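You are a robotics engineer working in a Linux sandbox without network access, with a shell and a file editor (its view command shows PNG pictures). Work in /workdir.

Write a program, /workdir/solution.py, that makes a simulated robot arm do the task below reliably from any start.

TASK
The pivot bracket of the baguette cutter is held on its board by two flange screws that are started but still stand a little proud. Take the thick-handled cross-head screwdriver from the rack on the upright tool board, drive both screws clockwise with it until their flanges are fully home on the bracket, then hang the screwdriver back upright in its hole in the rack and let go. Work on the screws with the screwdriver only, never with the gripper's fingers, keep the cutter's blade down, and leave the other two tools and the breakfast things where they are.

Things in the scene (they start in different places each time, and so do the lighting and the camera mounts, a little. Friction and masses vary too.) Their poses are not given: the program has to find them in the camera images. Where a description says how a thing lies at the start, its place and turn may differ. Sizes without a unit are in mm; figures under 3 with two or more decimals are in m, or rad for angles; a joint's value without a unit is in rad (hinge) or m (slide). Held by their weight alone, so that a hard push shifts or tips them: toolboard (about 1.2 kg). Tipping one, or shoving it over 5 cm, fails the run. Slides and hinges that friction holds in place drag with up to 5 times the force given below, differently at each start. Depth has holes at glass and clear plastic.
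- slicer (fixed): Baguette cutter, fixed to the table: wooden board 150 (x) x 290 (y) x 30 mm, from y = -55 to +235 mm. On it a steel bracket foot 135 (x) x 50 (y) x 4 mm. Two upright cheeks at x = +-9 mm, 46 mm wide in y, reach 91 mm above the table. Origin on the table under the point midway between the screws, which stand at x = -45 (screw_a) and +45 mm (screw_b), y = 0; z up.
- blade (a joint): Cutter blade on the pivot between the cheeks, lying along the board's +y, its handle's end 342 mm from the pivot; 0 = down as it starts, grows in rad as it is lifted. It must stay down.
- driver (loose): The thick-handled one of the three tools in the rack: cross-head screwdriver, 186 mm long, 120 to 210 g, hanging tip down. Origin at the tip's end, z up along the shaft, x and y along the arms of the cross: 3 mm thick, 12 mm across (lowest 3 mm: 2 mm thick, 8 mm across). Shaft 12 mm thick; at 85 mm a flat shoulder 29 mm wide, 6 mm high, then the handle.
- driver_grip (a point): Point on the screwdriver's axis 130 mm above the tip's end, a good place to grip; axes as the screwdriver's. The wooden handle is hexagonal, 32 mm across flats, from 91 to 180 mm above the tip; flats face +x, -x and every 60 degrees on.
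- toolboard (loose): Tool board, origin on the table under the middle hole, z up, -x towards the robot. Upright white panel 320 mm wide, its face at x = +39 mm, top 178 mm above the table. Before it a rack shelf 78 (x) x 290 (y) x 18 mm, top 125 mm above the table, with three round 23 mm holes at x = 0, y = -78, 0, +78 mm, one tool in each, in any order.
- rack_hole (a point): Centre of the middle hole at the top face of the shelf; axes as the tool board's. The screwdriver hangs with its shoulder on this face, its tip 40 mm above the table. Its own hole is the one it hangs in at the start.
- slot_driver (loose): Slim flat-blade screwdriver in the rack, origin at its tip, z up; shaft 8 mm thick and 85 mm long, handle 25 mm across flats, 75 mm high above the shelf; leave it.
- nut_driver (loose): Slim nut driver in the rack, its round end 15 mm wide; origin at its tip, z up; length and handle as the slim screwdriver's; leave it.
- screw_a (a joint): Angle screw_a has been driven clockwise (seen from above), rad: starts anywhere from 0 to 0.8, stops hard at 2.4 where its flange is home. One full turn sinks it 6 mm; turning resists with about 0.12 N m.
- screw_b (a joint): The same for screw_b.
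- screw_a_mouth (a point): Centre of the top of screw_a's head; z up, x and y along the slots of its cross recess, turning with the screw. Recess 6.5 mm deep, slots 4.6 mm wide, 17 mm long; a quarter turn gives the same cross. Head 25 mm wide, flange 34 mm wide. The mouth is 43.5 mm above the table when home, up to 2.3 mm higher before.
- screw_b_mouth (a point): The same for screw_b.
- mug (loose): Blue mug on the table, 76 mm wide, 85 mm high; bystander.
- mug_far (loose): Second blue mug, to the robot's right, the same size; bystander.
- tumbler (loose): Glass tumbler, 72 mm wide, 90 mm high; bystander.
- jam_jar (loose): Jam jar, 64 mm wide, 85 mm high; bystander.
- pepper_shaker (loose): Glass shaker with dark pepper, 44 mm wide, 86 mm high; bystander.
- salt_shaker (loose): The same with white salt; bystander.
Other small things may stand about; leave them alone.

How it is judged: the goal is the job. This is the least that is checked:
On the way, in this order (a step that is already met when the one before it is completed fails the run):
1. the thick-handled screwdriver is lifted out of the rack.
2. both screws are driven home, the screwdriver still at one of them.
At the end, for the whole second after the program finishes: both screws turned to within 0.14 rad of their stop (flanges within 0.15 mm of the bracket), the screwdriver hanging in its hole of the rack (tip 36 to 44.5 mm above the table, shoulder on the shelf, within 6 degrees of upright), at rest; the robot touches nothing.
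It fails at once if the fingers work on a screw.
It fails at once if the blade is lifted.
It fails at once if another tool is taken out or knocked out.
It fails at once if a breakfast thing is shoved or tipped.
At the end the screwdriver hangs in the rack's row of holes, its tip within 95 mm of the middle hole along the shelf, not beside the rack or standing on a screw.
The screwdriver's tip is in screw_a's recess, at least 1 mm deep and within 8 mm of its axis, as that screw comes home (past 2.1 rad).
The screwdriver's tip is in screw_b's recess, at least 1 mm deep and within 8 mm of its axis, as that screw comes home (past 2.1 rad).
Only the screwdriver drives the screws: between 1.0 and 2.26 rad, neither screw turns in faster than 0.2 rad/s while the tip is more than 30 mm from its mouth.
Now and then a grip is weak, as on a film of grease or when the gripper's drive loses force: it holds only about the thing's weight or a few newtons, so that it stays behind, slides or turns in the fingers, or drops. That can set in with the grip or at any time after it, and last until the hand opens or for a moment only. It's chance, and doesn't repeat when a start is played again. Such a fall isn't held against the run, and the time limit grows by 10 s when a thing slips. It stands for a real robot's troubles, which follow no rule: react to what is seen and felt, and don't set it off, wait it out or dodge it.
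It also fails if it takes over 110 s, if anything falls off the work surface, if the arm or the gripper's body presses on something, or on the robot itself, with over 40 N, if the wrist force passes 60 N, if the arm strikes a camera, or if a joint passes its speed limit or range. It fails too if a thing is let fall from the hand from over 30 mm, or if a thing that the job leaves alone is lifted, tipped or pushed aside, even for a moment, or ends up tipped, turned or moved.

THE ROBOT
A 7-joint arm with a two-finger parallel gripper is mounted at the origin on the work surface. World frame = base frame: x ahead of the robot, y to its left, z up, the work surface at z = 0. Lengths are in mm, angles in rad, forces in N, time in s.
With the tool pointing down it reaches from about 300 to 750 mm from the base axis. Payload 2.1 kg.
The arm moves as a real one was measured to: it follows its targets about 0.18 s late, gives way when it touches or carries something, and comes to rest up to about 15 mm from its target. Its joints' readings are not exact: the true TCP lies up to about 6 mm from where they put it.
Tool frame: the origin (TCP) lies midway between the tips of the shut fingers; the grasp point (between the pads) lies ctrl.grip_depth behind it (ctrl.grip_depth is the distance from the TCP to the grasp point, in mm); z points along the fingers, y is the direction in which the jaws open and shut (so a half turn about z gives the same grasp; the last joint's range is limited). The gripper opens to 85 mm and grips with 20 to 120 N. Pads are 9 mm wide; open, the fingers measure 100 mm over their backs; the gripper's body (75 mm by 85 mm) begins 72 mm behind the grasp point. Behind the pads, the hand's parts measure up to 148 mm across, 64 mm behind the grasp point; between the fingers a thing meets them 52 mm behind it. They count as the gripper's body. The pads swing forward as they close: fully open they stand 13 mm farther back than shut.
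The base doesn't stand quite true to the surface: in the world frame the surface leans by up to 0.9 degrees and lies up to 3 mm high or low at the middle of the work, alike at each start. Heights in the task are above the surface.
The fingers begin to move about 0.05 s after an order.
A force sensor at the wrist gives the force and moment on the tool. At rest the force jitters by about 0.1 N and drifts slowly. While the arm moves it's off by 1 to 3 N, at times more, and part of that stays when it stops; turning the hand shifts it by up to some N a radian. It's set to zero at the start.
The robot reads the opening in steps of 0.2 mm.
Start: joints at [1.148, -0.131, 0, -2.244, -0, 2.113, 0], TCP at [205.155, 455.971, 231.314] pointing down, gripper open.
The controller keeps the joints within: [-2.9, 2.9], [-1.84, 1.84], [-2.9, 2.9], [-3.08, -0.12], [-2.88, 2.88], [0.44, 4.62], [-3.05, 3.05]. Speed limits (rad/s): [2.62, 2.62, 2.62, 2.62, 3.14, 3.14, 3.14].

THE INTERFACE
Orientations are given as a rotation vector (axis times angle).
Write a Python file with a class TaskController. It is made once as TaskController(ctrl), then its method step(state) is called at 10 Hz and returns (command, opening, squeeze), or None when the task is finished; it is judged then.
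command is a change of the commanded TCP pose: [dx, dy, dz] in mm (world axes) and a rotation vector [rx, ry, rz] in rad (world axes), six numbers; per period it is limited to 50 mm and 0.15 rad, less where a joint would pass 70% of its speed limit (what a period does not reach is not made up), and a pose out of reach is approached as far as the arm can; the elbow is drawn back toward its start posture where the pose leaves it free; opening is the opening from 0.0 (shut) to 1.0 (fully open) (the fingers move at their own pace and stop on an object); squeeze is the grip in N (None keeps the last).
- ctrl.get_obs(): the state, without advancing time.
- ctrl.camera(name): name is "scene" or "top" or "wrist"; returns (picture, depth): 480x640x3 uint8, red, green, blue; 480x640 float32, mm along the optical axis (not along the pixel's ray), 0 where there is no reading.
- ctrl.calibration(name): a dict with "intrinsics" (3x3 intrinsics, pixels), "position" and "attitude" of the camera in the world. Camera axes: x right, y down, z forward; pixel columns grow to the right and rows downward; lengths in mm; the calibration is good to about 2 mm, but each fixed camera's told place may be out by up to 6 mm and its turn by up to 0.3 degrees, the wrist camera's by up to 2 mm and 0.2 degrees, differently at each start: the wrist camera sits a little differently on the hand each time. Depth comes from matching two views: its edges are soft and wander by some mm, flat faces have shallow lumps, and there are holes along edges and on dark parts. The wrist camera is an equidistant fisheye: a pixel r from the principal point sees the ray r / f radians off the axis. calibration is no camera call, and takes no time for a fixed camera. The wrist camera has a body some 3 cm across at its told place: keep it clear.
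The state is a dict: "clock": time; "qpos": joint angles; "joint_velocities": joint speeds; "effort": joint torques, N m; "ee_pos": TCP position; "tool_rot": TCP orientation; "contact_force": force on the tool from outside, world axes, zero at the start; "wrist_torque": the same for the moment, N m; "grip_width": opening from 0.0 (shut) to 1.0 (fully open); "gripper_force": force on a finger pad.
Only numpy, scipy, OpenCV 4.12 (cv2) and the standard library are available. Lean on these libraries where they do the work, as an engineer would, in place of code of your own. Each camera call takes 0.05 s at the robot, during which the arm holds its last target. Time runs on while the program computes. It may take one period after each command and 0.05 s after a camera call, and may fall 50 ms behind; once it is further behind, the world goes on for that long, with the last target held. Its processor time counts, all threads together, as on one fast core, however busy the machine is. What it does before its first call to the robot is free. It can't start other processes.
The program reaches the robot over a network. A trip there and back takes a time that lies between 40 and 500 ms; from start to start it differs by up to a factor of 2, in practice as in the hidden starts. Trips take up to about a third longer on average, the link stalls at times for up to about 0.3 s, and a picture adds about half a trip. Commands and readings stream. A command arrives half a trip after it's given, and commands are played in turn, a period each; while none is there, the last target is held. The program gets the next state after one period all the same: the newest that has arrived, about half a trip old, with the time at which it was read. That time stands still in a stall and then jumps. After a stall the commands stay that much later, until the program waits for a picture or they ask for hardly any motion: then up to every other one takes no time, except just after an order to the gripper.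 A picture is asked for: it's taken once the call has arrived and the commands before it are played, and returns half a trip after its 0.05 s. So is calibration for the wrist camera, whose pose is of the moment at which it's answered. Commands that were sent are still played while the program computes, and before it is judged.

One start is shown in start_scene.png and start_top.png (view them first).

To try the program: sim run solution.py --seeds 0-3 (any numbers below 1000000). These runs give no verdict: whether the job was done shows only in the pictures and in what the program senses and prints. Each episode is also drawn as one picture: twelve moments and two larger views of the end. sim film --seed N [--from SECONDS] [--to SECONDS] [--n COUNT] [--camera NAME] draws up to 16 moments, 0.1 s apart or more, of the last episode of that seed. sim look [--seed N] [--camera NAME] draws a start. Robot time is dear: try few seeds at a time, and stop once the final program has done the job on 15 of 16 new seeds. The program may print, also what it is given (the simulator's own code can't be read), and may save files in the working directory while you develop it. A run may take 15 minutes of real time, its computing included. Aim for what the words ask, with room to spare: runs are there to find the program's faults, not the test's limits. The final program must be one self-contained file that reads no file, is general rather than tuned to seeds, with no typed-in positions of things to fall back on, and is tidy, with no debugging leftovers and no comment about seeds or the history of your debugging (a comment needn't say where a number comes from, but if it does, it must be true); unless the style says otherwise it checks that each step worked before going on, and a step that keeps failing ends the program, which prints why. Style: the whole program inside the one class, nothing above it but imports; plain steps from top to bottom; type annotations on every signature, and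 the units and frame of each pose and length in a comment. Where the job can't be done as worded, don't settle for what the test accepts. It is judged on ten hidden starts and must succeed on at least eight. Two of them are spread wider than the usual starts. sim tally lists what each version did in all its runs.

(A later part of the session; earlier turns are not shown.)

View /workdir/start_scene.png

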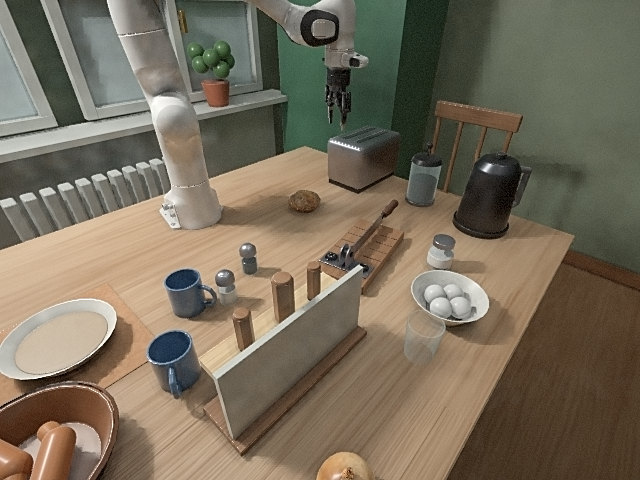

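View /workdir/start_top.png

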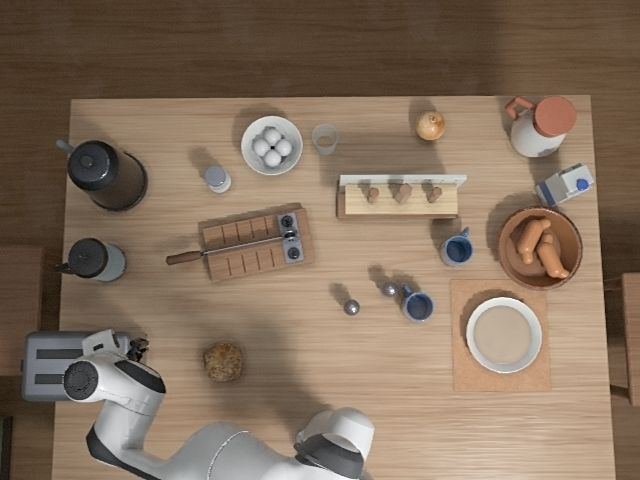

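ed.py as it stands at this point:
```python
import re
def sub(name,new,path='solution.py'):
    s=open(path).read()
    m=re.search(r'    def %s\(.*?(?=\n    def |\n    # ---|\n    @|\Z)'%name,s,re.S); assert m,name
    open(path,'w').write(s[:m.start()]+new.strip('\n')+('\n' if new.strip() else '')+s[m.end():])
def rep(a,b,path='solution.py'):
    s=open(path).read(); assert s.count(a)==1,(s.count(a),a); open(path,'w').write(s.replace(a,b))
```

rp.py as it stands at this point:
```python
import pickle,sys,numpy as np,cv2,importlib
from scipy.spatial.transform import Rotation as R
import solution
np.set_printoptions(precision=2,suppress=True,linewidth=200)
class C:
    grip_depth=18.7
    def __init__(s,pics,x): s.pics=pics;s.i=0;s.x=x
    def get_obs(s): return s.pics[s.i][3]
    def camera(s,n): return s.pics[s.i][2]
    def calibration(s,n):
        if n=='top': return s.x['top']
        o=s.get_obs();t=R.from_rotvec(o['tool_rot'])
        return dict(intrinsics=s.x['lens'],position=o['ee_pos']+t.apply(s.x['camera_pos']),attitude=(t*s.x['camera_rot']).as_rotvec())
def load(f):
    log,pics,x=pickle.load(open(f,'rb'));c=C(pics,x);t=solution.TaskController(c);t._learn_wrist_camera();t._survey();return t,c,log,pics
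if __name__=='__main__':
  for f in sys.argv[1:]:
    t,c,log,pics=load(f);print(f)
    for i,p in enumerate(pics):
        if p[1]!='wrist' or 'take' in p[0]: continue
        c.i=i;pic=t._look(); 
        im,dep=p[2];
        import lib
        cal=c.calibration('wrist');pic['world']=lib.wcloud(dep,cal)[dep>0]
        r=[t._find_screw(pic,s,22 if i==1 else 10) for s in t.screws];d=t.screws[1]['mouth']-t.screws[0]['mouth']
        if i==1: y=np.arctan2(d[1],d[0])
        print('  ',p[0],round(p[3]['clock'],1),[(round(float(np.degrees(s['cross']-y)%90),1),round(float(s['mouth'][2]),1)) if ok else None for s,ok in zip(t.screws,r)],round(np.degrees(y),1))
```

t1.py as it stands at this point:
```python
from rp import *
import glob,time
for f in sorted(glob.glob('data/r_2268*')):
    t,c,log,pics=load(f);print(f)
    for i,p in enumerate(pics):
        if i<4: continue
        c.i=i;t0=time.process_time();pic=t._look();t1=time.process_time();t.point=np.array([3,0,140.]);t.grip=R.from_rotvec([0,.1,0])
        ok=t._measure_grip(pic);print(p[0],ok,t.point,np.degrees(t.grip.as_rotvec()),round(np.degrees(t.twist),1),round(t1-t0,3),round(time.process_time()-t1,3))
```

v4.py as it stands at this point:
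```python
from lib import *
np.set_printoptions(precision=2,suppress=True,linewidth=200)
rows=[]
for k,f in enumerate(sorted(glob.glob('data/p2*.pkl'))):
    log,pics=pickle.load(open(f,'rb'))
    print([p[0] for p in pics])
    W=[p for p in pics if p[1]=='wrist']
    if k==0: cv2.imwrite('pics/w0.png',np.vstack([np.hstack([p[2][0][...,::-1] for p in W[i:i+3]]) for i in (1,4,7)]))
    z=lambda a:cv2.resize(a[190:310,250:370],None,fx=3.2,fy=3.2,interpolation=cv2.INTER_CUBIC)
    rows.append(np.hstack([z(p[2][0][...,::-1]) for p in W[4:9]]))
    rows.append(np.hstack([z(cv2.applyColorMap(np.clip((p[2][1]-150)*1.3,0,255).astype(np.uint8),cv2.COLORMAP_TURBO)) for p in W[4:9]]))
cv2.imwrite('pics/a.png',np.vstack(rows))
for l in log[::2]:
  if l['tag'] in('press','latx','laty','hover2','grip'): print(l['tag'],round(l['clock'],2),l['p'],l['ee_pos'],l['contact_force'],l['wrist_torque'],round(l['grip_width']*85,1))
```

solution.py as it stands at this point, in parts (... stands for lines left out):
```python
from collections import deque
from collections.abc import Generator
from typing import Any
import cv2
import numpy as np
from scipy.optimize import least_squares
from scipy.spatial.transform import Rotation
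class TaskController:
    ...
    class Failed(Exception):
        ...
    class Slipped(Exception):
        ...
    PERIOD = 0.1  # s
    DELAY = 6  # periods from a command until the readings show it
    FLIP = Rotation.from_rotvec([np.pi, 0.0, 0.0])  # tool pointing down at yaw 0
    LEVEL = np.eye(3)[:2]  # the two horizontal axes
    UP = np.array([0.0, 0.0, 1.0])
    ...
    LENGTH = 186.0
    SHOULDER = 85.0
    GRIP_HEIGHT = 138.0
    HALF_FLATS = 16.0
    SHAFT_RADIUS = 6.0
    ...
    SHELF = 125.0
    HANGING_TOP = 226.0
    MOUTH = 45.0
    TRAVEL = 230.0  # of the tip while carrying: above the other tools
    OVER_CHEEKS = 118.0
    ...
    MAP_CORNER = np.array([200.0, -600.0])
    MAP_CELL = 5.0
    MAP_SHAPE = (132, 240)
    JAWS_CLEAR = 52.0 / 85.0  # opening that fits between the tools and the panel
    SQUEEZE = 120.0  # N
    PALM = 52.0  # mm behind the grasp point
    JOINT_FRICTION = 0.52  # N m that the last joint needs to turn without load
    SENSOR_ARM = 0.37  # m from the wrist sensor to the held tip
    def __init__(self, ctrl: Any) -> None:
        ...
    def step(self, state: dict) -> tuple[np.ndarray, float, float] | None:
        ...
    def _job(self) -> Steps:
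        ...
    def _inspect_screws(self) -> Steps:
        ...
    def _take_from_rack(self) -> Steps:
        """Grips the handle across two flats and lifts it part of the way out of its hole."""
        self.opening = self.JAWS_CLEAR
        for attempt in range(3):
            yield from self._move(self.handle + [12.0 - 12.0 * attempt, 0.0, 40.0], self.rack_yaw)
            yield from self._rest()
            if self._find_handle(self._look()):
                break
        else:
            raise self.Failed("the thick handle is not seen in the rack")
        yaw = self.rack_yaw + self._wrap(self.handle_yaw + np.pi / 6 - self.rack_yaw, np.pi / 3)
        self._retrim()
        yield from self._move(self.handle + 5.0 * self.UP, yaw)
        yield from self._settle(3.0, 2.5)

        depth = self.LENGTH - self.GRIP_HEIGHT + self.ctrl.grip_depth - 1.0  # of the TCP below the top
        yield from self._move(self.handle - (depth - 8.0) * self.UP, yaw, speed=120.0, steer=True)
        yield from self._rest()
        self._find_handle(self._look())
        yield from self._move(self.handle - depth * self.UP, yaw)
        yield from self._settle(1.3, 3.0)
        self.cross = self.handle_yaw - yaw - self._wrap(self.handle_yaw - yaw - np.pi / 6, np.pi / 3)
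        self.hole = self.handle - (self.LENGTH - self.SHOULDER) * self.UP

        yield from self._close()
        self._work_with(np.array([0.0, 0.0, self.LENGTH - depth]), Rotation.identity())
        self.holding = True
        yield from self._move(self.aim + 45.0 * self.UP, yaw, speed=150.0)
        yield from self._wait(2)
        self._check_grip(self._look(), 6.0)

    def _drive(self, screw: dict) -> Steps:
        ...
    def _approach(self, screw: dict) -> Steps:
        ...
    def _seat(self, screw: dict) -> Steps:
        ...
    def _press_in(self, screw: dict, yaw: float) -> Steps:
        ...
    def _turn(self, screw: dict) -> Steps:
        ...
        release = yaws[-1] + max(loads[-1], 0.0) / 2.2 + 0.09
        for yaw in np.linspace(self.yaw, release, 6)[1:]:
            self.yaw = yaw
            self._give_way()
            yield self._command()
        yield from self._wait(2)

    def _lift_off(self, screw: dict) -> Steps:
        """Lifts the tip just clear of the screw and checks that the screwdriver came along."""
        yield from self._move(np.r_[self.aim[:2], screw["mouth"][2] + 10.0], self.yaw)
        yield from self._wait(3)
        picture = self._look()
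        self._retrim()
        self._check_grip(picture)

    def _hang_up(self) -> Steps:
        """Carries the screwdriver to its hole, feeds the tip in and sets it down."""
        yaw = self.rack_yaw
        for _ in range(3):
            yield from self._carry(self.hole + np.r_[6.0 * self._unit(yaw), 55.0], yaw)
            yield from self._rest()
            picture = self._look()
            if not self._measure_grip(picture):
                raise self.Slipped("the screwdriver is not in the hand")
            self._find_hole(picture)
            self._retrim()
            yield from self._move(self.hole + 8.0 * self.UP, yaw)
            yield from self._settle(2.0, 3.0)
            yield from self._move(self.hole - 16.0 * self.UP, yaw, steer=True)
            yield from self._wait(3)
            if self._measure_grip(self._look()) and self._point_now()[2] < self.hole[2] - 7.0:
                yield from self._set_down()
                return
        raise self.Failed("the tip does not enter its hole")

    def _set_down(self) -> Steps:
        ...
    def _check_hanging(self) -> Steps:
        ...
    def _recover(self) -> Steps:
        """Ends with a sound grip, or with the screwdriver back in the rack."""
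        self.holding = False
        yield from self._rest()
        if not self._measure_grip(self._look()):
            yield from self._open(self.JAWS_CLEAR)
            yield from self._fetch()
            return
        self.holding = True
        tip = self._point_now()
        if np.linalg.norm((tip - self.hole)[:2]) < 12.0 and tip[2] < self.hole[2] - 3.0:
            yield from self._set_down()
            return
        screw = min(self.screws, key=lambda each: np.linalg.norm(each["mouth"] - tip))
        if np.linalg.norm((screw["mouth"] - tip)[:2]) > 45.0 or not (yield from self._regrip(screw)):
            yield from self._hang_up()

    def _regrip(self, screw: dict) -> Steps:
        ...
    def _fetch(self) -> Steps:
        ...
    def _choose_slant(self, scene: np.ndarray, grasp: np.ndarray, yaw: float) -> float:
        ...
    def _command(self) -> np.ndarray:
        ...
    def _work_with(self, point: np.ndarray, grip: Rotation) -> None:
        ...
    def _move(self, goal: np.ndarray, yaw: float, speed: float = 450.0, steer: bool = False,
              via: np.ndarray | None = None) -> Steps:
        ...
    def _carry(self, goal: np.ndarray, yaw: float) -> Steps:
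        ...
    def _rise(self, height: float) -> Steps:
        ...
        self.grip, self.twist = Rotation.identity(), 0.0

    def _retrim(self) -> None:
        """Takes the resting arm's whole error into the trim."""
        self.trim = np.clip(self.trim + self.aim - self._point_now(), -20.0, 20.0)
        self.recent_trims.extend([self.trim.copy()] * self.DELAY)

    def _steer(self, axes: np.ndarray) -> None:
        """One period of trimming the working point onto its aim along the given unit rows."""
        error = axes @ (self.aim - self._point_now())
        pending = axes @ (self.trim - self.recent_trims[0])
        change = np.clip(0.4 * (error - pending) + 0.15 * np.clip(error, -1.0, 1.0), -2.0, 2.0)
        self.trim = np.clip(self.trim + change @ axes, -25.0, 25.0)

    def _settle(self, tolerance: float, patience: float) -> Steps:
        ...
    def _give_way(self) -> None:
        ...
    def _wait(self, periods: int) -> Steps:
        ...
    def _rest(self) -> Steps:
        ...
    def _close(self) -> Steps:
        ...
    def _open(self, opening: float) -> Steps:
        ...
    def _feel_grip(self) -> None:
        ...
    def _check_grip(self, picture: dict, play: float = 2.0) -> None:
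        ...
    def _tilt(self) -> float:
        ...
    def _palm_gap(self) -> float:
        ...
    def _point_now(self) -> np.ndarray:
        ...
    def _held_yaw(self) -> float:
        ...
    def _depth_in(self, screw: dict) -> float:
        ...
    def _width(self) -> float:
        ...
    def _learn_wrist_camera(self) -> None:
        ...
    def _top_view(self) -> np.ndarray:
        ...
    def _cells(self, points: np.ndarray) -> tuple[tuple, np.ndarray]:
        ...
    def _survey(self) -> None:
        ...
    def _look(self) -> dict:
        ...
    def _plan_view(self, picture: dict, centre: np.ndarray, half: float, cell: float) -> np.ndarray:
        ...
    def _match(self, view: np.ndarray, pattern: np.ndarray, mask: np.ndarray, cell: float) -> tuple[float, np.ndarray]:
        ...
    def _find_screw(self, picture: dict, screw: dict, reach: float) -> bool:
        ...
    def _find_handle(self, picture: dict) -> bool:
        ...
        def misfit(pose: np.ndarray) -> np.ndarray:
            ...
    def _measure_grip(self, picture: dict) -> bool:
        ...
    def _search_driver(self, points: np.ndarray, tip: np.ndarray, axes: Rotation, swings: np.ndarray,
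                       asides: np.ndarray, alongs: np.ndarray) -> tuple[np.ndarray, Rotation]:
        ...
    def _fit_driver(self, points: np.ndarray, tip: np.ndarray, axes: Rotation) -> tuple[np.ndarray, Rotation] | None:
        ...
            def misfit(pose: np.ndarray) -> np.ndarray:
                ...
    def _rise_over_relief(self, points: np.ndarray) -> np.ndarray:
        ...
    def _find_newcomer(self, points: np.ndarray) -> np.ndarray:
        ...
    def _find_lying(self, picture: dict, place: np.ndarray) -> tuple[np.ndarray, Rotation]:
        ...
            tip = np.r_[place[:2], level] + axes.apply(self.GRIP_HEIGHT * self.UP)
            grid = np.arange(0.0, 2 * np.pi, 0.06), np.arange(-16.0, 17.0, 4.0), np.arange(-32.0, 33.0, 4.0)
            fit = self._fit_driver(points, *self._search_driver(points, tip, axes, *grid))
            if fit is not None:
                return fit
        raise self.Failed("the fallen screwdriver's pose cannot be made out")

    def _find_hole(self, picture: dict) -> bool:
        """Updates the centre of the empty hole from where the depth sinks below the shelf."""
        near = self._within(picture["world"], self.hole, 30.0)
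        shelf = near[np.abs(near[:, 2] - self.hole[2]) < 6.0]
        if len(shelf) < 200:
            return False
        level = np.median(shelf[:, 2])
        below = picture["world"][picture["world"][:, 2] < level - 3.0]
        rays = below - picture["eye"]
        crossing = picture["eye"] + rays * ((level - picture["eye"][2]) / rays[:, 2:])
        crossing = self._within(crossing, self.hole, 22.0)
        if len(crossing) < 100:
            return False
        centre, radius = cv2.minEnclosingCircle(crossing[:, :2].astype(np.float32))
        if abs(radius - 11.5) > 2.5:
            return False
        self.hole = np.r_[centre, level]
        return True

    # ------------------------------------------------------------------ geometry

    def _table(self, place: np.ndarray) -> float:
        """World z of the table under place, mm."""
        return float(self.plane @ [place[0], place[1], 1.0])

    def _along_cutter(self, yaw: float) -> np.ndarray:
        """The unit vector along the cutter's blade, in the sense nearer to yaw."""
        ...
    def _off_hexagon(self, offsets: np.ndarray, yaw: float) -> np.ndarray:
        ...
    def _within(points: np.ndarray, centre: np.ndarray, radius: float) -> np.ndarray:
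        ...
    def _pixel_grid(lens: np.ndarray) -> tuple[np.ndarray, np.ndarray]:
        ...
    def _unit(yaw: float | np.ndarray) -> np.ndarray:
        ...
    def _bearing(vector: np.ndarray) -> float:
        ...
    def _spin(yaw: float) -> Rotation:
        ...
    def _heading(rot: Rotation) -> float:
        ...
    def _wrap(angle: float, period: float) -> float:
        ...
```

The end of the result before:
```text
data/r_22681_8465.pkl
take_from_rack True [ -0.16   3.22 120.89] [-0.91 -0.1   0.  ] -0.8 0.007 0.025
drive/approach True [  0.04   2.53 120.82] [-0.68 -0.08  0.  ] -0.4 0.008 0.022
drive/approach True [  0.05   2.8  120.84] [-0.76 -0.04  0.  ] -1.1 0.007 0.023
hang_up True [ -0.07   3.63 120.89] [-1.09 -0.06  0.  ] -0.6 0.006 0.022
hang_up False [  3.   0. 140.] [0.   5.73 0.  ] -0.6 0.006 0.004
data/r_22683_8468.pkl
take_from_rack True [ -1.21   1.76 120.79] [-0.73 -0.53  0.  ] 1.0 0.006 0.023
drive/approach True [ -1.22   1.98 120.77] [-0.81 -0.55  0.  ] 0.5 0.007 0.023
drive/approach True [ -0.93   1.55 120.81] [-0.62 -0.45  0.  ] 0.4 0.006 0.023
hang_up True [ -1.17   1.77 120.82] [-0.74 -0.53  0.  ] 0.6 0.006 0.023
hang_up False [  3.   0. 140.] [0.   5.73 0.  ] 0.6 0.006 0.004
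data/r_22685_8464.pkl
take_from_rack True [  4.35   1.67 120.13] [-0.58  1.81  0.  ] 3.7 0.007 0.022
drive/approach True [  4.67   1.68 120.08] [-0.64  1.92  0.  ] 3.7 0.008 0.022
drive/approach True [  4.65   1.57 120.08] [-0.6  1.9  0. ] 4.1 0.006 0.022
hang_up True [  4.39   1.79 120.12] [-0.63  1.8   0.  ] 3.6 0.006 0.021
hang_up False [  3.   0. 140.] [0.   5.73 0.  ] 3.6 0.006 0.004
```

```bash
cd /workdir; cat > e3.py <<'E'
from ed import *
sub('_lift_off','''
    def _lift_off(self, screw: dict) -> Steps:
        """Lifts the tip just clear of the screw and checks that the screwdriver came along."""
        self._reaim()
        yield from self._move(np.r_[self.aim[:2], screw["mouth"][2] + 12.0], self.yaw)
        yield from self._wait(3)
        self._check_grip(self._look())
''')
rep('''    def _steer(''','''    def _reaim(self) -> None:
        """Moves the aim sideways to where the working point is, leaving the command as it is."""
        shift = (self._point_now() - self.aim) * [1.0, 1.0, 0.0]
        self.aim, self.trim = self.aim + shift, self.trim - shift

    def _steer(''')
rep('''        self.holding = True
        tip = self._point_now()''','''        self.holding = True
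        self._reaim()
        tip = self._point_now()''')
E
python3 e3.py; cat >> hooks.py <<'E'
    def _job(s):
        yield from super()._job()
        print('JOB END',round(s.state['clock'],1),'handle-hole',s.handle-s.hole)
        yield from s._move(s.aim+[0,0,40],s.yaw)
        m=(s.screws[0]['mouth']+s.screws[1]['mouth'])/2
        yield from s._move(np.r_[m[:2]+[50,0],m[2]+225],s._bearing(m)); yield from s._rest()
        p=s._look();ok=[_Base._find_screw(s,p,c,12) for c in s.screws]
        a,b=sorted(s.screws,key=lambda c:c['mouth'][0]);y=s._bearing(b['mouth']-a['mouth'])
        print('TRUTH short of home, deg',ok,[round(float(np.degrees(s._wrap(c['cross']-y-np.radians(h),np.pi/2))),1) for c,h in((a,62.3),(b,13.3))])
E
cat solution.py hooks.py > dev.py; sim run dev.py --seeds 6-9 > out.txt; grep -v "drive err\|seat err\|close err\|press_in err\|approach err" out.txt
```

```text
seed 6: ran (58.86 s, 0.48 s of it while the program computed)
  peaks (forces smoothed over 0.04 s; joint_speed as a share of its limit): {'wrist_N': 11.14, 'joint_speed': 0.48}
  printed:
    0.0 job/inspect_screws err [-0.02  0.02 -1.3 ] w 85.0 gf 0 q7 -0.00
       screw True [468.2   69.11  47.9 ] [ 6.   -1.    1.64] 19.2
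       screw True [557.23  83.57  48.48] [ 7.   -5.25  2.55] 26.1
    3.9 job/take_from_rack err [-5.76  4.89 -4.4 ] w 85.0 gf 0 q7 0.02
       handle True [ 584.22 -288.11  232.53] rack yaw -4.8 -5.4
       handle True [ 584.48 -286.66  232.88] rack yaw -4.8 -7.7
    11.2 job/take_from_rack err [-0.13  1.54 -3.73] w 29.6 gf 118 q7 -0.91
       grip True [ -1.26   0.96 124.62] [-0.48 -0.53  0.  ] -0.2
       grip True [ -1.45   0.32 124.53] [-0.19 -0.61  0.  ] 0.3
       screw True [467.2   70.61  49.44] [-1.    1.5   1.54] 20.3
       seat True [ 1.43  0.45 -7.22] cross -30.0
       grip True [ -2.35   0.08 124.5 ] [-0.09 -0.96  0.  ] -0.1
    20.0 job/drive/turn/turn err [ 3.81  0.15 12.71] w 29.4 gf 120 q7 -0.83
       turn True 2.55 2.64 tz med/max [0.17 0.56] at [ 1.26 -0.32 -7.28] [ 0.29  1.25 -9.  ] wmax 29.4
    26.8 job/drive/lift_off err [0.   0.   6.03] w 29.4 gf 119 q7 1.85
       grip True [ -1.35   0.76 124.53] [-0.31 -0.61  0.  ] 0.3
       grip True [ -1.27   0.13 124.56] [-0.12 -0.54  0.  ] 0.3
       screw True [556.23  85.82  49.34] [-1.    2.25  0.85] 27.7
       seat True [ 1.31  1.36 -7.05] cross -30.0
       grip True [ -1.84   0.37 124.53] [-0.26 -0.73  0.  ] 0.7
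    35.6 job/drive/turn/turn err [ 2.54  1.11 12.78] w 29.4 gf 120 q7 -0.96
       turn True 1.93 2.14 tz med/max [0.2  0.63] at [ 1.3   0.34 -7.27] [-0.32  0.36 -8.48] wmax 29.4
    40.8 job/drive/lift_off err [0.   0.   6.49] w 29.4 gf 120 q7 1.18
       grip True [ -1.18   0.43 124.55] [-0.18 -0.5   0.  ] 0.4
    41.9 job/hang_up err [ -2.45   0.52 -10.67] w 29.4 gf 119 q7 0.92
       grip True [ -1.65   0.35 124.63] [-0.26 -0.7   0.  ] 0.2
       hole True [ 0.4  -4.34  0.37]
       grip True [ -1.53   0.48 124.6 ] [-0.26 -0.63  0.  ] 0.2
    48.6 job/hang_up/set_down err [-0.66  0.77  3.89] w 29.4 gf 119 q7 -0.39
    51.9 job/hang_up/set_down/open err [ 0.22 -0.21  9.25] w 29.4 gf 119 q7 -0.39
    52.3 job/hang_up/set_down/rise err [ 1.34 -2.14  3.22] w 49.1 gf 0 q7 -0.39
    53.2 job/check_hanging err [  1.98  -3.39 -66.58] w 51.9 gf 0 q7 -0.39
       handle True [ 585.73 -292.76  233.08] rack yaw -4.8 -36.4
    JOB END 54.5 handle-hole [  0.85  -1.76 100.82]
    54.5  err [ 1.02 -2.41 -5.1 ] w 51.9 gf 0 q7 -0.39
    TRUTH short of home, deg [True, True] [0.9, -0.5]
    Done: both screws are home and the screwdriver hangs in its hole.
    data/r_23123_11730.pkl
seed 7: ran (56.15 s, 0.53 s of it while the program computed)
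  peaks (forces smoothed over 0.04 s; joint_speed as a share of its limit): {'wrist_N': 12.02, 'joint_speed': 0.43}
  printed:
    0.0 job/inspect_screws err [-0.01  0.02 -1.08] w 85.0 gf 0 q7 -0.00
       screw True [547.11  17.58  47.63] [11.   -2.   -1.41] 20.2
       screw True [456.33  20.61  46.5 ] [10.   -5.25 -2.37] 3.7
    3.6 job/take_from_rack err [-7.59  5.5  -3.55] w 85.0 gf 0 q7 0.05
       handle True [ 598.33 -289.5   231.4 ] rack yaw 0.4 -2.7
       handle True [ 599.22 -287.63  231.9 ] rack yaw 0.4 -1.9
    10.7 job/take_from_rack err [-0.21  1.72 -3.72] w 29.4 gf 118 q7 -0.95
       grip True [ -1.28   1.72 120.89] [-0.25 -0.6   0.  ] 0.1
       grip True [ -1.37   2.05 120.82] [-0.35 -0.65  0.  ] 0.6
       screw True [546.36  20.33  48.16] [-0.75  2.75  0.53] 21.1
       seat True [ 0.81  0.05 -6.74] cross -30.0
       grip True [ -1.71   1.47 120.8 ] [-0.13 -0.79  0.  ] 0.4
    18.5 job/drive/turn/turn err [ 1.64 -0.12 13.23] w 29.4 gf 120 q7 -0.98
       turn True 2.04 2.13 tz med/max [0.18 0.59] at [ 0.17  0.22 -6.82] [-1.28  1.06 -8.  ] wmax 29.4
    23.8 job/drive/lift_off err [0.   0.   6.98] w 29.4 gf 119 q7 1.17
       grip True [ -1.11   2.03 120.83] [-0.34 -0.57  0.  ] -0.1
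       grip True [ -1.28   1.77 120.76] [-0.28 -0.66  0.  ] 0.5
       screw True [455.83  23.86  48.47] [-0.5   3.25  1.97] 3.7
       seat True [ 1.7  -0.69 -7.16] cross -30.0
       grip True [ -0.03   1.26 120.75] [-0.07 -0.19  0.  ] 0.4
    33.0 job/drive/turn/turn err [ 3.77 -2.16 12.88] w 29.4 gf 120 q7 -2.20
       turn True 2.6 2.44 tz med/max [0.17 0.57] at [ 0.53 -0.2  -7.14] [ 0.8  -0.6  -8.75] wmax 29.4
    39.5 job/drive/lift_off err [-0.    0.    6.21] w 29.4 gf 119 q7 0.24
       grip True [ -1.42   1.67 120.79] [-0.16 -0.68  0.  ] 0.1
    40.5 job/hang_up err [ -6.21  -0.02 -10.71] w 29.4 gf 119 q7 0.15
       grip True [ -1.28   1.72 120.91] [-0.23 -0.61  0.  ] 0.3
       hole False [0. 0. 0.]
       grip True [ -1.32   1.67 120.88] [-0.17 -0.65  0.  ] 0.2
    46.3 job/hang_up/set_down err [-1.12  1.1   3.9 ] w 29.4 gf 119 q7 -0.47
    49.6 job/hang_up/set_down/open err [ 0.26 -0.18  9.5 ] w 29.4 gf 119 q7 -0.47
    50.0 job/hang_up/set_down/rise err [ 1.56 -2.18  3.27] w 51.0 gf 0 q7 -0.47
    50.9 job/check_hanging err [  1.75  -2.59 -43.55] w 51.9 gf 0 q7 -0.47
       handle True [ 599.97 -289.8   232.01] rack yaw 0.4 -33.3
    JOB END 52.1 handle-hole [  0.75  -2.17 101.11]
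    52.1  err [ 1.46 -2.33 -4.36] w 51.9 gf 0 q7 -0.47
    TRUTH short of home, deg [True, True] [0.3, 1.5]
    Done: both screws are home and the screwdriver hangs in its hole.
    data/r_23119_11731.pkl
seed 8: ran (55.4 s, 0.48 s of it while the program computed)
  peaks (forces smoothed over 0.04 s; joint_speed as a share of its limit): {'wrist_N': 13.4, 'joint_speed': 0.43}
  printed:
    0.0 job/inspect_screws err [-0.02  0.02 -1.3 ] w 85.0 gf 0 q7 0.00
       screw True [451.5   50.73  46.99] [ 8.5  -6.25 -4.04] 1.5
       screw True [534.22  87.58  48.  ] [ 9.  -6.  -2.6] 66.5
    3.9 job/take_from_rack err [-9.2   4.87 -2.55] w 85.0 gf 0 q7 0.05
       handle True [ 612.32 -243.32  231.31] rack yaw -1.0 -13.6
       handle True [ 612.75 -241.58  231.59] rack yaw -1.0 -11.4
    10.8 job/take_from_rack err [-0.25  1.7  -3.62] w 29.6 gf 118 q7 -0.69
       grip True [  0.51   1.92 120.97] [-0.28  0.1   0.  ] -0.9
       grip True [  0.31   1.42 120.9 ] [-0.15  0.    0.  ] -1.6
       screw True [450.5   53.23  48.25] [-1.    2.5   1.26] 5.0
       seat True [ 0.94 -0.35 -7.68] cross -30.0
       grip True [  1.67   1.89 120.8 ] [-0.29  0.5   0.  ] -1.3
    19.7 job/drive/turn/turn err [ 5.83 -0.38 12.43] w 29.6 gf 120 q7 -1.97
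       turn True 1.99 1.97 tz med/max [0.2  0.55] at [ 0.71  1.03 -7.5 ] [ 1.74 -0.79 -8.6 ] wmax 29.6
    24.1 job/drive/lift_off err [0.  0.  6.3] w 29.6 gf 120 q7 0.01
       grip True [  0.4    1.73 120.83] [-0.21  0.09  0.  ] -1.1
       grip True [  0.3    1.91 120.93] [-0.34  0.    0.  ] -1.6
       screw True [533.22  90.58  48.48] [-1.    3.    0.47] 69.0
       seat True [ 0.26  0.07 -6.56] cross -30.0
       grip True [  0.71   1.62 120.88] [-0.22  0.12  0.  ] -1.6
    32.1 job/drive/turn/turn err [ 5.59  0.09 12.8 ] w 29.4 gf 120 q7 -1.46
       turn True 2.39 2.23 tz med/max [0.18 0.58] at [ 0.32  0.78 -7.16] [-0.51 -0.75 -8.72] wmax 29.4
    38.0 job/drive/lift_off err [0.   0.   6.22] w 29.4 gf 120 q7 0.77
       grip True [  0.32   1.68 120.91] [-0.17  0.02  0.  ] -1.4
    39.0 job/hang_up err [-3.83  0.48 -9.18] w 29.4 gf 119 q7 0.68
       grip True [  0.55   1.97 120.95] [-0.28  0.1   0.  ] -0.6
       hole False [0. 0. 0.]
       grip True [  0.82   1.56 120.95] [-0.13  0.23  0.  ] -1.2
    45.3 job/hang_up/set_down err [-1.72  1.    3.33] w 29.4 gf 119 q7 -0.37
    48.7 job/hang_up/set_down/open err [ 0.17 -0.15 10.51] w 29.4 gf 119 q7 -0.37
    49.2 job/hang_up/set_down/rise err [ 1.57 -2.05  3.53] w 51.9 gf 0 q7 -0.37
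    50.2 job/check_hanging err [  1.88  -2.27 -55.79] w 51.9 gf 0 q7 -0.37
       handle True [ 613.09 -244.05  231.95] rack yaw -1.0 -30.1
    JOB END 51.5 handle-hole [  0.34  -2.47 101.35]
    51.5  err [ 1.5  -1.55 -5.1 ] w 51.9 gf 0 q7 -0.37
    TRUTH short of home, deg [True, True] [-2.5, 0.1]
    Done: both screws are home and the screwdriver hangs in its hole.
    data/r_23132_11734.pkl
seed 9: ran (59.42 s, 0.48 s of it while the program computed)
  peaks (forces smoothed over 0.04 s; joint_speed as a share of its limit): {'wrist_N': 8.6, 'joint_speed': 0.43}
  printed:
    0.0 job/inspect_screws err [-0.02  0.01 -1.18] w 85.0 gf 0 q7 0.00
       screw True [545.71 129.11  48.55] [-4.75 -3.    3.04] 83.6
       screw True [635.09 137.64  49.  ] [-4.5 -7.   3.7] 25.7
    4.0 job/take_from_rack err [ 0.46 10.61 -6.71] w 85.0 gf 0 q7 -0.05
       handle True [ 535.77 -186.95  231.27] rack yaw -0.2 12.4
       handle True [ 536.14 -184.96  231.05] rack yaw -0.2 11.4
    13.0 job/take_from_rack err [ 0.94  1.3  -4.22] w 29.6 gf 119 q7 -0.07
       grip True [  1.12   2.02 120.47] [-0.93  0.71  0.  ] 1.4
       grip True [  1.14   1.99 120.54] [-0.9   0.69  0.  ] 2.0
       screw True [545.46 127.61  49.38] [-0.25 -1.5   0.83] 85.0
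       seat True [-0.03 -0.46 -5.85] cross 30.0
       grip True [  1.23   1.97 120.5 ] [-0.88  0.73  0.  ] 1.6
    22.0 job/drive/turn/turn err [ 1.16 -0.53 12.14] w 29.6 gf 119 q7 -0.86
       turn True 2.36 2.32 tz med/max [0.18 0.6 ] at [ 0.83  0.21 -7.83] [ 0.86  2.51 -9.27] wmax 29.6
    27.9 job/drive/lift_off err [0.   0.   5.66] w 29.6 gf 119 q7 1.45
       grip True [  1.29   2.28 120.49] [-1.02  0.74  0.  ] 1.5
       grip True [  1.28   1.86 120.59] [-0.9   0.72  0.  ] 1.6
       screw True [635.84 135.89  49.84] [ 0.75 -1.75  0.84] 26.9
       seat True [ 0.99  0.24 -7.77] cross 30.0
       grip True [  1.67   1.4  120.51] [-0.68  0.86  0.  ] 1.6
    36.9 job/drive/turn/turn err [ 1.55  0.14 11.99] w 29.6 gf 119 q7 -1.41
       turn True 2.11 2.07 tz med/max [0.21 0.56] at [ 0.19  0.72 -7.98] [ 0.01  3.   -9.28] wmax 29.6
    42.1 job/drive/lift_off err [0.   0.   5.68] w 29.6 gf 119 q7 0.61
       grip True [  1.34   2.04 120.56] [-0.9   0.75  0.  ] 2.0
    43.1 job/hang_up err [ -6.05   3.34 -12.07] w 29.6 gf 118 q7 0.46
       grip True [  1.85   2.11 120.52] [-0.99  0.96  0.  ] 1.9
       hole True [-3.98 -5.53  1.54]
       grip True [  1.53   2.12 120.52] [-0.99  0.81  0.  ] 1.1
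    49.3 job/hang_up/set_down err [ 0.03 -0.22  2.49] w 29.6 gf 118 q7 -0.35
    52.5 job/hang_up/set_down/open err [0.13 0.35 7.06] w 29.6 gf 118 q7 -0.35
    53.0 job/hang_up/set_down/rise err [ 2.27 -1.59  1.84] w 51.9 gf 0 q7 -0.35
    53.9 job/check_hanging err [  3.5   -2.34 -56.61] w 51.9 gf 0 q7 -0.35
       handle True [ 533.22 -192.39  231.65] rack yaw -0.2 24.7
    JOB END 55.1 handle-hole [  1.06  -1.9  100.06]
    55.1  err [-2.1  -0.06 -4.77] w 51.9 gf 0 q7 -0.35
    TRUTH short of home, deg [True, True] [-1.3, 1.9]
    Done: both screws are home and the screwdriver hangs in its hole.
    data/r_23137_11733.pkl
seed 6 drawn, picture: /workdir/pics/film_19_6.png
seed 7 drawn, picture: /workdir/pics/film_19_7.png
seed 8 drawn, picture: /workdir/pics/film_19_8.png
seed 9 drawn, picture: /workdir/pics/film_19_9.png
4 run
```

```bash
cd /workdir; cat > e4.py <<'E'
from ed import *
sub('_find_hole','''
    def _find_hole(self, picture: dict) -> bool:
        """Updates the centre of the empty hole: the disc where most rays pass below the shelf's top."""
        points, eye = picture["world"], picture["eye"]
        shelf = self._within(points, self.hole, 30.0)
        shelf = shelf[abs(shelf[:, 2] - self.hole[2]) < 8.0]
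        if len(shelf) < 200:
            return False
        level = np.median(shelf[:, 2])
        points = points[points[:, 2] < level + 2.0]
        crossing = eye + (points - eye) * ((level - eye[2]) / (points[:, 2:] - eye[2]))
        near = np.linalg.norm(crossing[:, :2] - self.hole[:2], axis=1) < 30.0
        offsets, sunk = crossing[near, :2] - self.hole[:2], points[near, 2] < level - 2.5
        votes = np.histogram2d(*offsets.T, bins=121, range=[[-30.25, 30.25]] * 2, weights=2.0 * sunk - 1.0)[0]
        disc = np.hypot(*np.mgrid[-24:25, -24:25]) * 0.5 < 12.0
        score = cv2.matchTemplate(votes.astype(np.float32), disc.astype(np.float32), cv2.TM_CCORR)
        if score.max() < 100.0:
            return False
        peak = np.argwhere(score > 0.9 * score.max()).mean(axis=0)
        self.hole = np.r_[self.hole[:2] + (peak - (len(score) - 1) / 2) * 0.5, level]
        return True
''')
E
python3 e4.py; cat > t2.py <<'E'
from rp import *
import glob,time,lib
T=[]
for f in sorted(glob.glob('data/r_2268*')+glob.glob('data/r_231*')):
    t,c,log,pics=load(f)
    for i,p in enumerate(pics):
        c.i=i
        if 'take' in p[0] and i<4: t._find_handle(t._look()); t.hole=t.handle-[0,0,101]
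        if 'hang_up' in p[0]:
            h=t.hole.copy();t0=time.process_time();print(f,t._find_hole(t._look()),t.hole-h,time.process_time()-t0)
            im=cv2.resize(lib.ortho(p[2][0],c.calibration('wrist'),t.hole,30,.2)[...,::-1],(300,300));cv2.circle(im,(150,150),57,(0,255,0));T.append(im);break
cv2.imwrite('pics/a.png',np.hstack(T))
E
python3 t2.py
cat >> hooks.py <<'E'
_Dev = TaskController
class TaskController(_Dev):
    _t0=None;_over=False
    def step(s,st):
        r=super().step(st)
        if r is None or not FAULT or s._over: return r
        where,delay,mm,dur=FAULT;w=s._log[-1]['w']
        if s._t0 is None and where in w: s._t0=st['clock']+delay
        if s._t0 is not None and st['clock']>=s._t0:
            s._n=getattr(s,'_n',0)+1
            if s._n==1: print('>>> FAULT',st['clock'],w)
            if s._n>dur or r[1]>0.3: s._over=True;print('>>> over',st['clock'])
            else: return r[0],mm/85,r[2]
        return r
E
cat > go.sh <<'E'
#!/bin/bash
# go.sh name fault seeds
(cat solution.py; echo "FAULT=$2"; cat hooks.py) > dev_$1.py; sim run dev_$1.py --seeds $3 > out_$1.txt; grep -v "drive err\|seat err\|close err\|press_in err\|approach err\|open err\|rise err" out_$1.txt | sed 's/job\///'
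E
chmod +x go.sh; ./go.sh c "('turn',1.5,31.8,999)" 10; ./go.sh b "('take_from_rack/close',0,33,999)" 11
```

View /workdir/pics/a.png

```text
data/r_22681_8465.pkl True [-1.23 -3.1   1.21] 0.06236441600000009
data/r_22683_8468.pkl True [ 0.89 -4.68  0.28] 0.06299958600000011
data/r_22685_8464.pkl True [-1.6  -4.54  0.34] 0.04994350300000017
data/r_23119_11731.pkl True [-0.86 -3.76  0.04] 0.050415979999999916
data/r_23123_11730.pkl True [ 0.27 -4.37  0.37] 0.06276040699999985
data/r_23132_11734.pkl True [-2.93 -3.29  0.63] 0.06284481700000022
data/r_23137_11733.pkl True [-4.1  -5.47  1.54] 0.0631023560000008
seed 10: stopped at 27.43 s: the arm or the gripper's body pressed on something with over 40 N (gripper body on driver_c8) (27.43 s, 0.28 s of it while the program computed)
  peaks (forces smoothed over 0.04 s; joint_speed as a share of its limit): {'wrist_N': 10.32, 'joint_speed': 0.31}
  printed:
    0.0 inspect_screws err [-0.01  0.01 -1.08] w 85.0 gf 0 q7 -0.00
       screw True [594.    41.04  47.38] [ 5.  -6.5 -3.4] 85.0
       screw True [510.68  73.32  46.13] [ 6.25 -5.   -4.64] 54.1
    3.9 take_from_rack err [ 0.47  7.75 -5.99] w 85.0 gf 0 q7 -0.01
       handle True [ 497.25 -288.72  230.5 ] rack yaw -1.9 -10.3
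       handle True [ 498.96 -285.44  230.27] rack yaw -1.9 -9.0
    14.4 take_from_rack err [ 1.53  0.69 -3.1 ] w 29.6 gf 118 q7 -0.87
       grip True [ -2.42   1.36 121.12] [ 0.08 -0.78  0.  ] -1.2
       grip True [ -1.96   1.42 121.15] [ 0.05 -0.65  0.  ] -0.6
       screw True [594.25  45.29  47.99] [0.25 4.25 0.61] 84.4
       seat True [-0.61 -0.52 -7.35] cross -30.0
       grip True [ -1.35   1.45 121.08] [ 0.03 -0.43  0.  ] -1.3
    22.9 drive/turn/turn err [ 1.17 -1.86 12.46] w 29.4 gf 119 q7 -1.97
    >>> FAULT 24.1 drive/turn/turn
    Recovering: the fingers have lost their force.
    24.4 recover err [ 7.14 -4.18 11.38] w 31.7 gf 9 q7 -1.04
       grip True [ -2.09   1.18 120.58] [ 0.17 -0.68  0.  ] -1.9
    25.2 recover/regrip err [ 0.    0.   11.36] w 31.9 gf 6 q7 -0.70
       grip True [ -2.45   1.44 120.61] [ 0.13 -0.78  0.  ] -0.7
    >>> over 26.2667
seed 10 drawn, picture: /workdir/pics/film_20_10.png
1 run
seed 11: ran (72.94 s, 0.49 s of it while the program computed)
  peaks (forces smoothed over 0.04 s; joint_speed as a share of its limit): {'wrist_N': 9.98, 'joint_speed': 0.43}
  printed:
    0.0 inspect_screws err [-0.01  0.01 -1.08] w 85.0 gf 0 q7 -0.00
       screw True [617.86  65.08  47.41] [16.75  0.5   1.49] 16.1
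       screw True [527.58  69.11  47.16] [16.25 -1.75  1.05] 9.2
    3.7 take_from_rack err [-2.78  7.64 -6.09] w 85.0 gf 0 q7 -0.02
       handle True [ 662.98 -208.72  230.77] rack yaw 1.7 -7.1
       handle True [ 663.07 -206.92  230.89] rack yaw 1.7 -7.8
    >>> FAULT 10.125 take_from_rack/close/wait
    11.4 take_from_rack err [-1.05  1.41 -3.99] w 33.0 gf 1 q7 -0.72
       grip True [ -5.94   2.12 159.65] [-0.98 -0.98  0.  ] 0.3
    Recovering: the screwdriver has moved in the fingers.
    12.4 recover err [ 5.31  1.37 -3.65] w 33.0 gf 0 q7 -0.72
       grip True [ -5.88   2.94 161.35] [-1.21 -1.01  0.  ] 1.1
    13.1 recover/set_down err [ 0.34 -1.7  -5.27] w 33.0 gf 0 q7 -0.72
    >>> over 17.1667
    18.4 take_from_rack err [ -2.96   2.38 -65.57] w 51.9 gf 0 q7 -0.72
       handle True [ 662.4  -207.88  231.19] rack yaw 1.7 -6.3
       handle True [ 662.22 -205.49  230.89] rack yaw 1.7 -7.3
    26.6 take_from_rack err [ 0.97  0.91 -4.56] w 29.4 gf 118 q7 -0.71
       grip True [ -0.96   0.39 120.17] [-0.17 -0.34  0.  ] -0.4
       grip True [ -1.15   0.66 120.19] [-0.23 -0.44  0.  ] -0.3
       screw True [616.61  66.33  48.37] [-1.25  1.25  0.97] 16.9
       seat True [-0.48 -0.13 -7.52] cross -30.0
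       grip True [ -0.91   0.35 120.13] [-0.11 -0.36  0.  ] 0.6
    34.7 drive/turn/turn err [ 2.55 -0.47 12.37] w 29.4 gf 119 q7 -0.62
       turn True 1.95 1.93 tz med/max [0.19 0.58] at [ 0.64  0.83 -7.58] [ 1.11 -1.27 -8.69] wmax 29.4
    38.9 drive/lift_off err [0.   0.   6.21] w 29.4 gf 119 q7 1.30
       grip True [ -0.56   0.91 120.16] [-0.25 -0.21  0.  ] 0.2
       grip True [ -0.98   0.28 120.13] [-0.05 -0.39  0.  ] 0.2
       screw True [524.58  69.61  48.61] [-3.    0.5   1.46] 11.2
       seat True [ 0.56 -0.83 -7.66] cross -30.0
       grip True [ -0.25   0.42 120.11] [-0.14 -0.11  0.  ] 0.1
    48.4 drive/turn/turn err [ 1.36 -0.71 12.19] w 29.4 gf 120 q7 -2.27
       turn True 2.67 2.74 tz med/max [0.17 0.57] at [ 0.09 -0.19 -7.84] [ 3.59  0.49 -9.59] wmax 29.4
    55.7 drive/lift_off err [0.   0.   5.39] w 29.4 gf 119 q7 0.47
       grip True [ -0.79   0.69 120.15] [-0.22 -0.3   0.  ] -0.5
    56.7 hang_up err [ -3.19   0.06 -12.93] w 29.4 gf 118 q7 0.24
       grip True [ -0.98   0.58 120.24] [-0.15 -0.37  0.  ] 0.3
       hole True [ 0.79 -4.18  0.9 ]
       grip True [ -1.08   0.24 120.23] [-0.04 -0.4   0.  ] -0.4
    63.0 hang_up/set_down err [-2.06  0.66  1.79] w 29.4 gf 119 q7 -0.34
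    67.6 check_hanging err [  2.61  -2.01 -50.24] w 51.9 gf 0 q7 -0.34
       handle True [ 664.31 -212.24  231.21] rack yaw 1.7 -28.3
    JOB END 69.0 handle-hole [  1.3   -2.57 100.42]
    69.0  err [ 2.81 -1.77 -4.31] w 51.9 gf 0 q7 -0.34
    TRUTH short of home, deg [True, True] [-2.9, -4.1]
    Done: both screws are home and the screwdriver hangs in its hole.
    data/r_23316_19246.pkl
seed 11 drawn, picture: /workdir/pics/film_21_11.png
1 run
```

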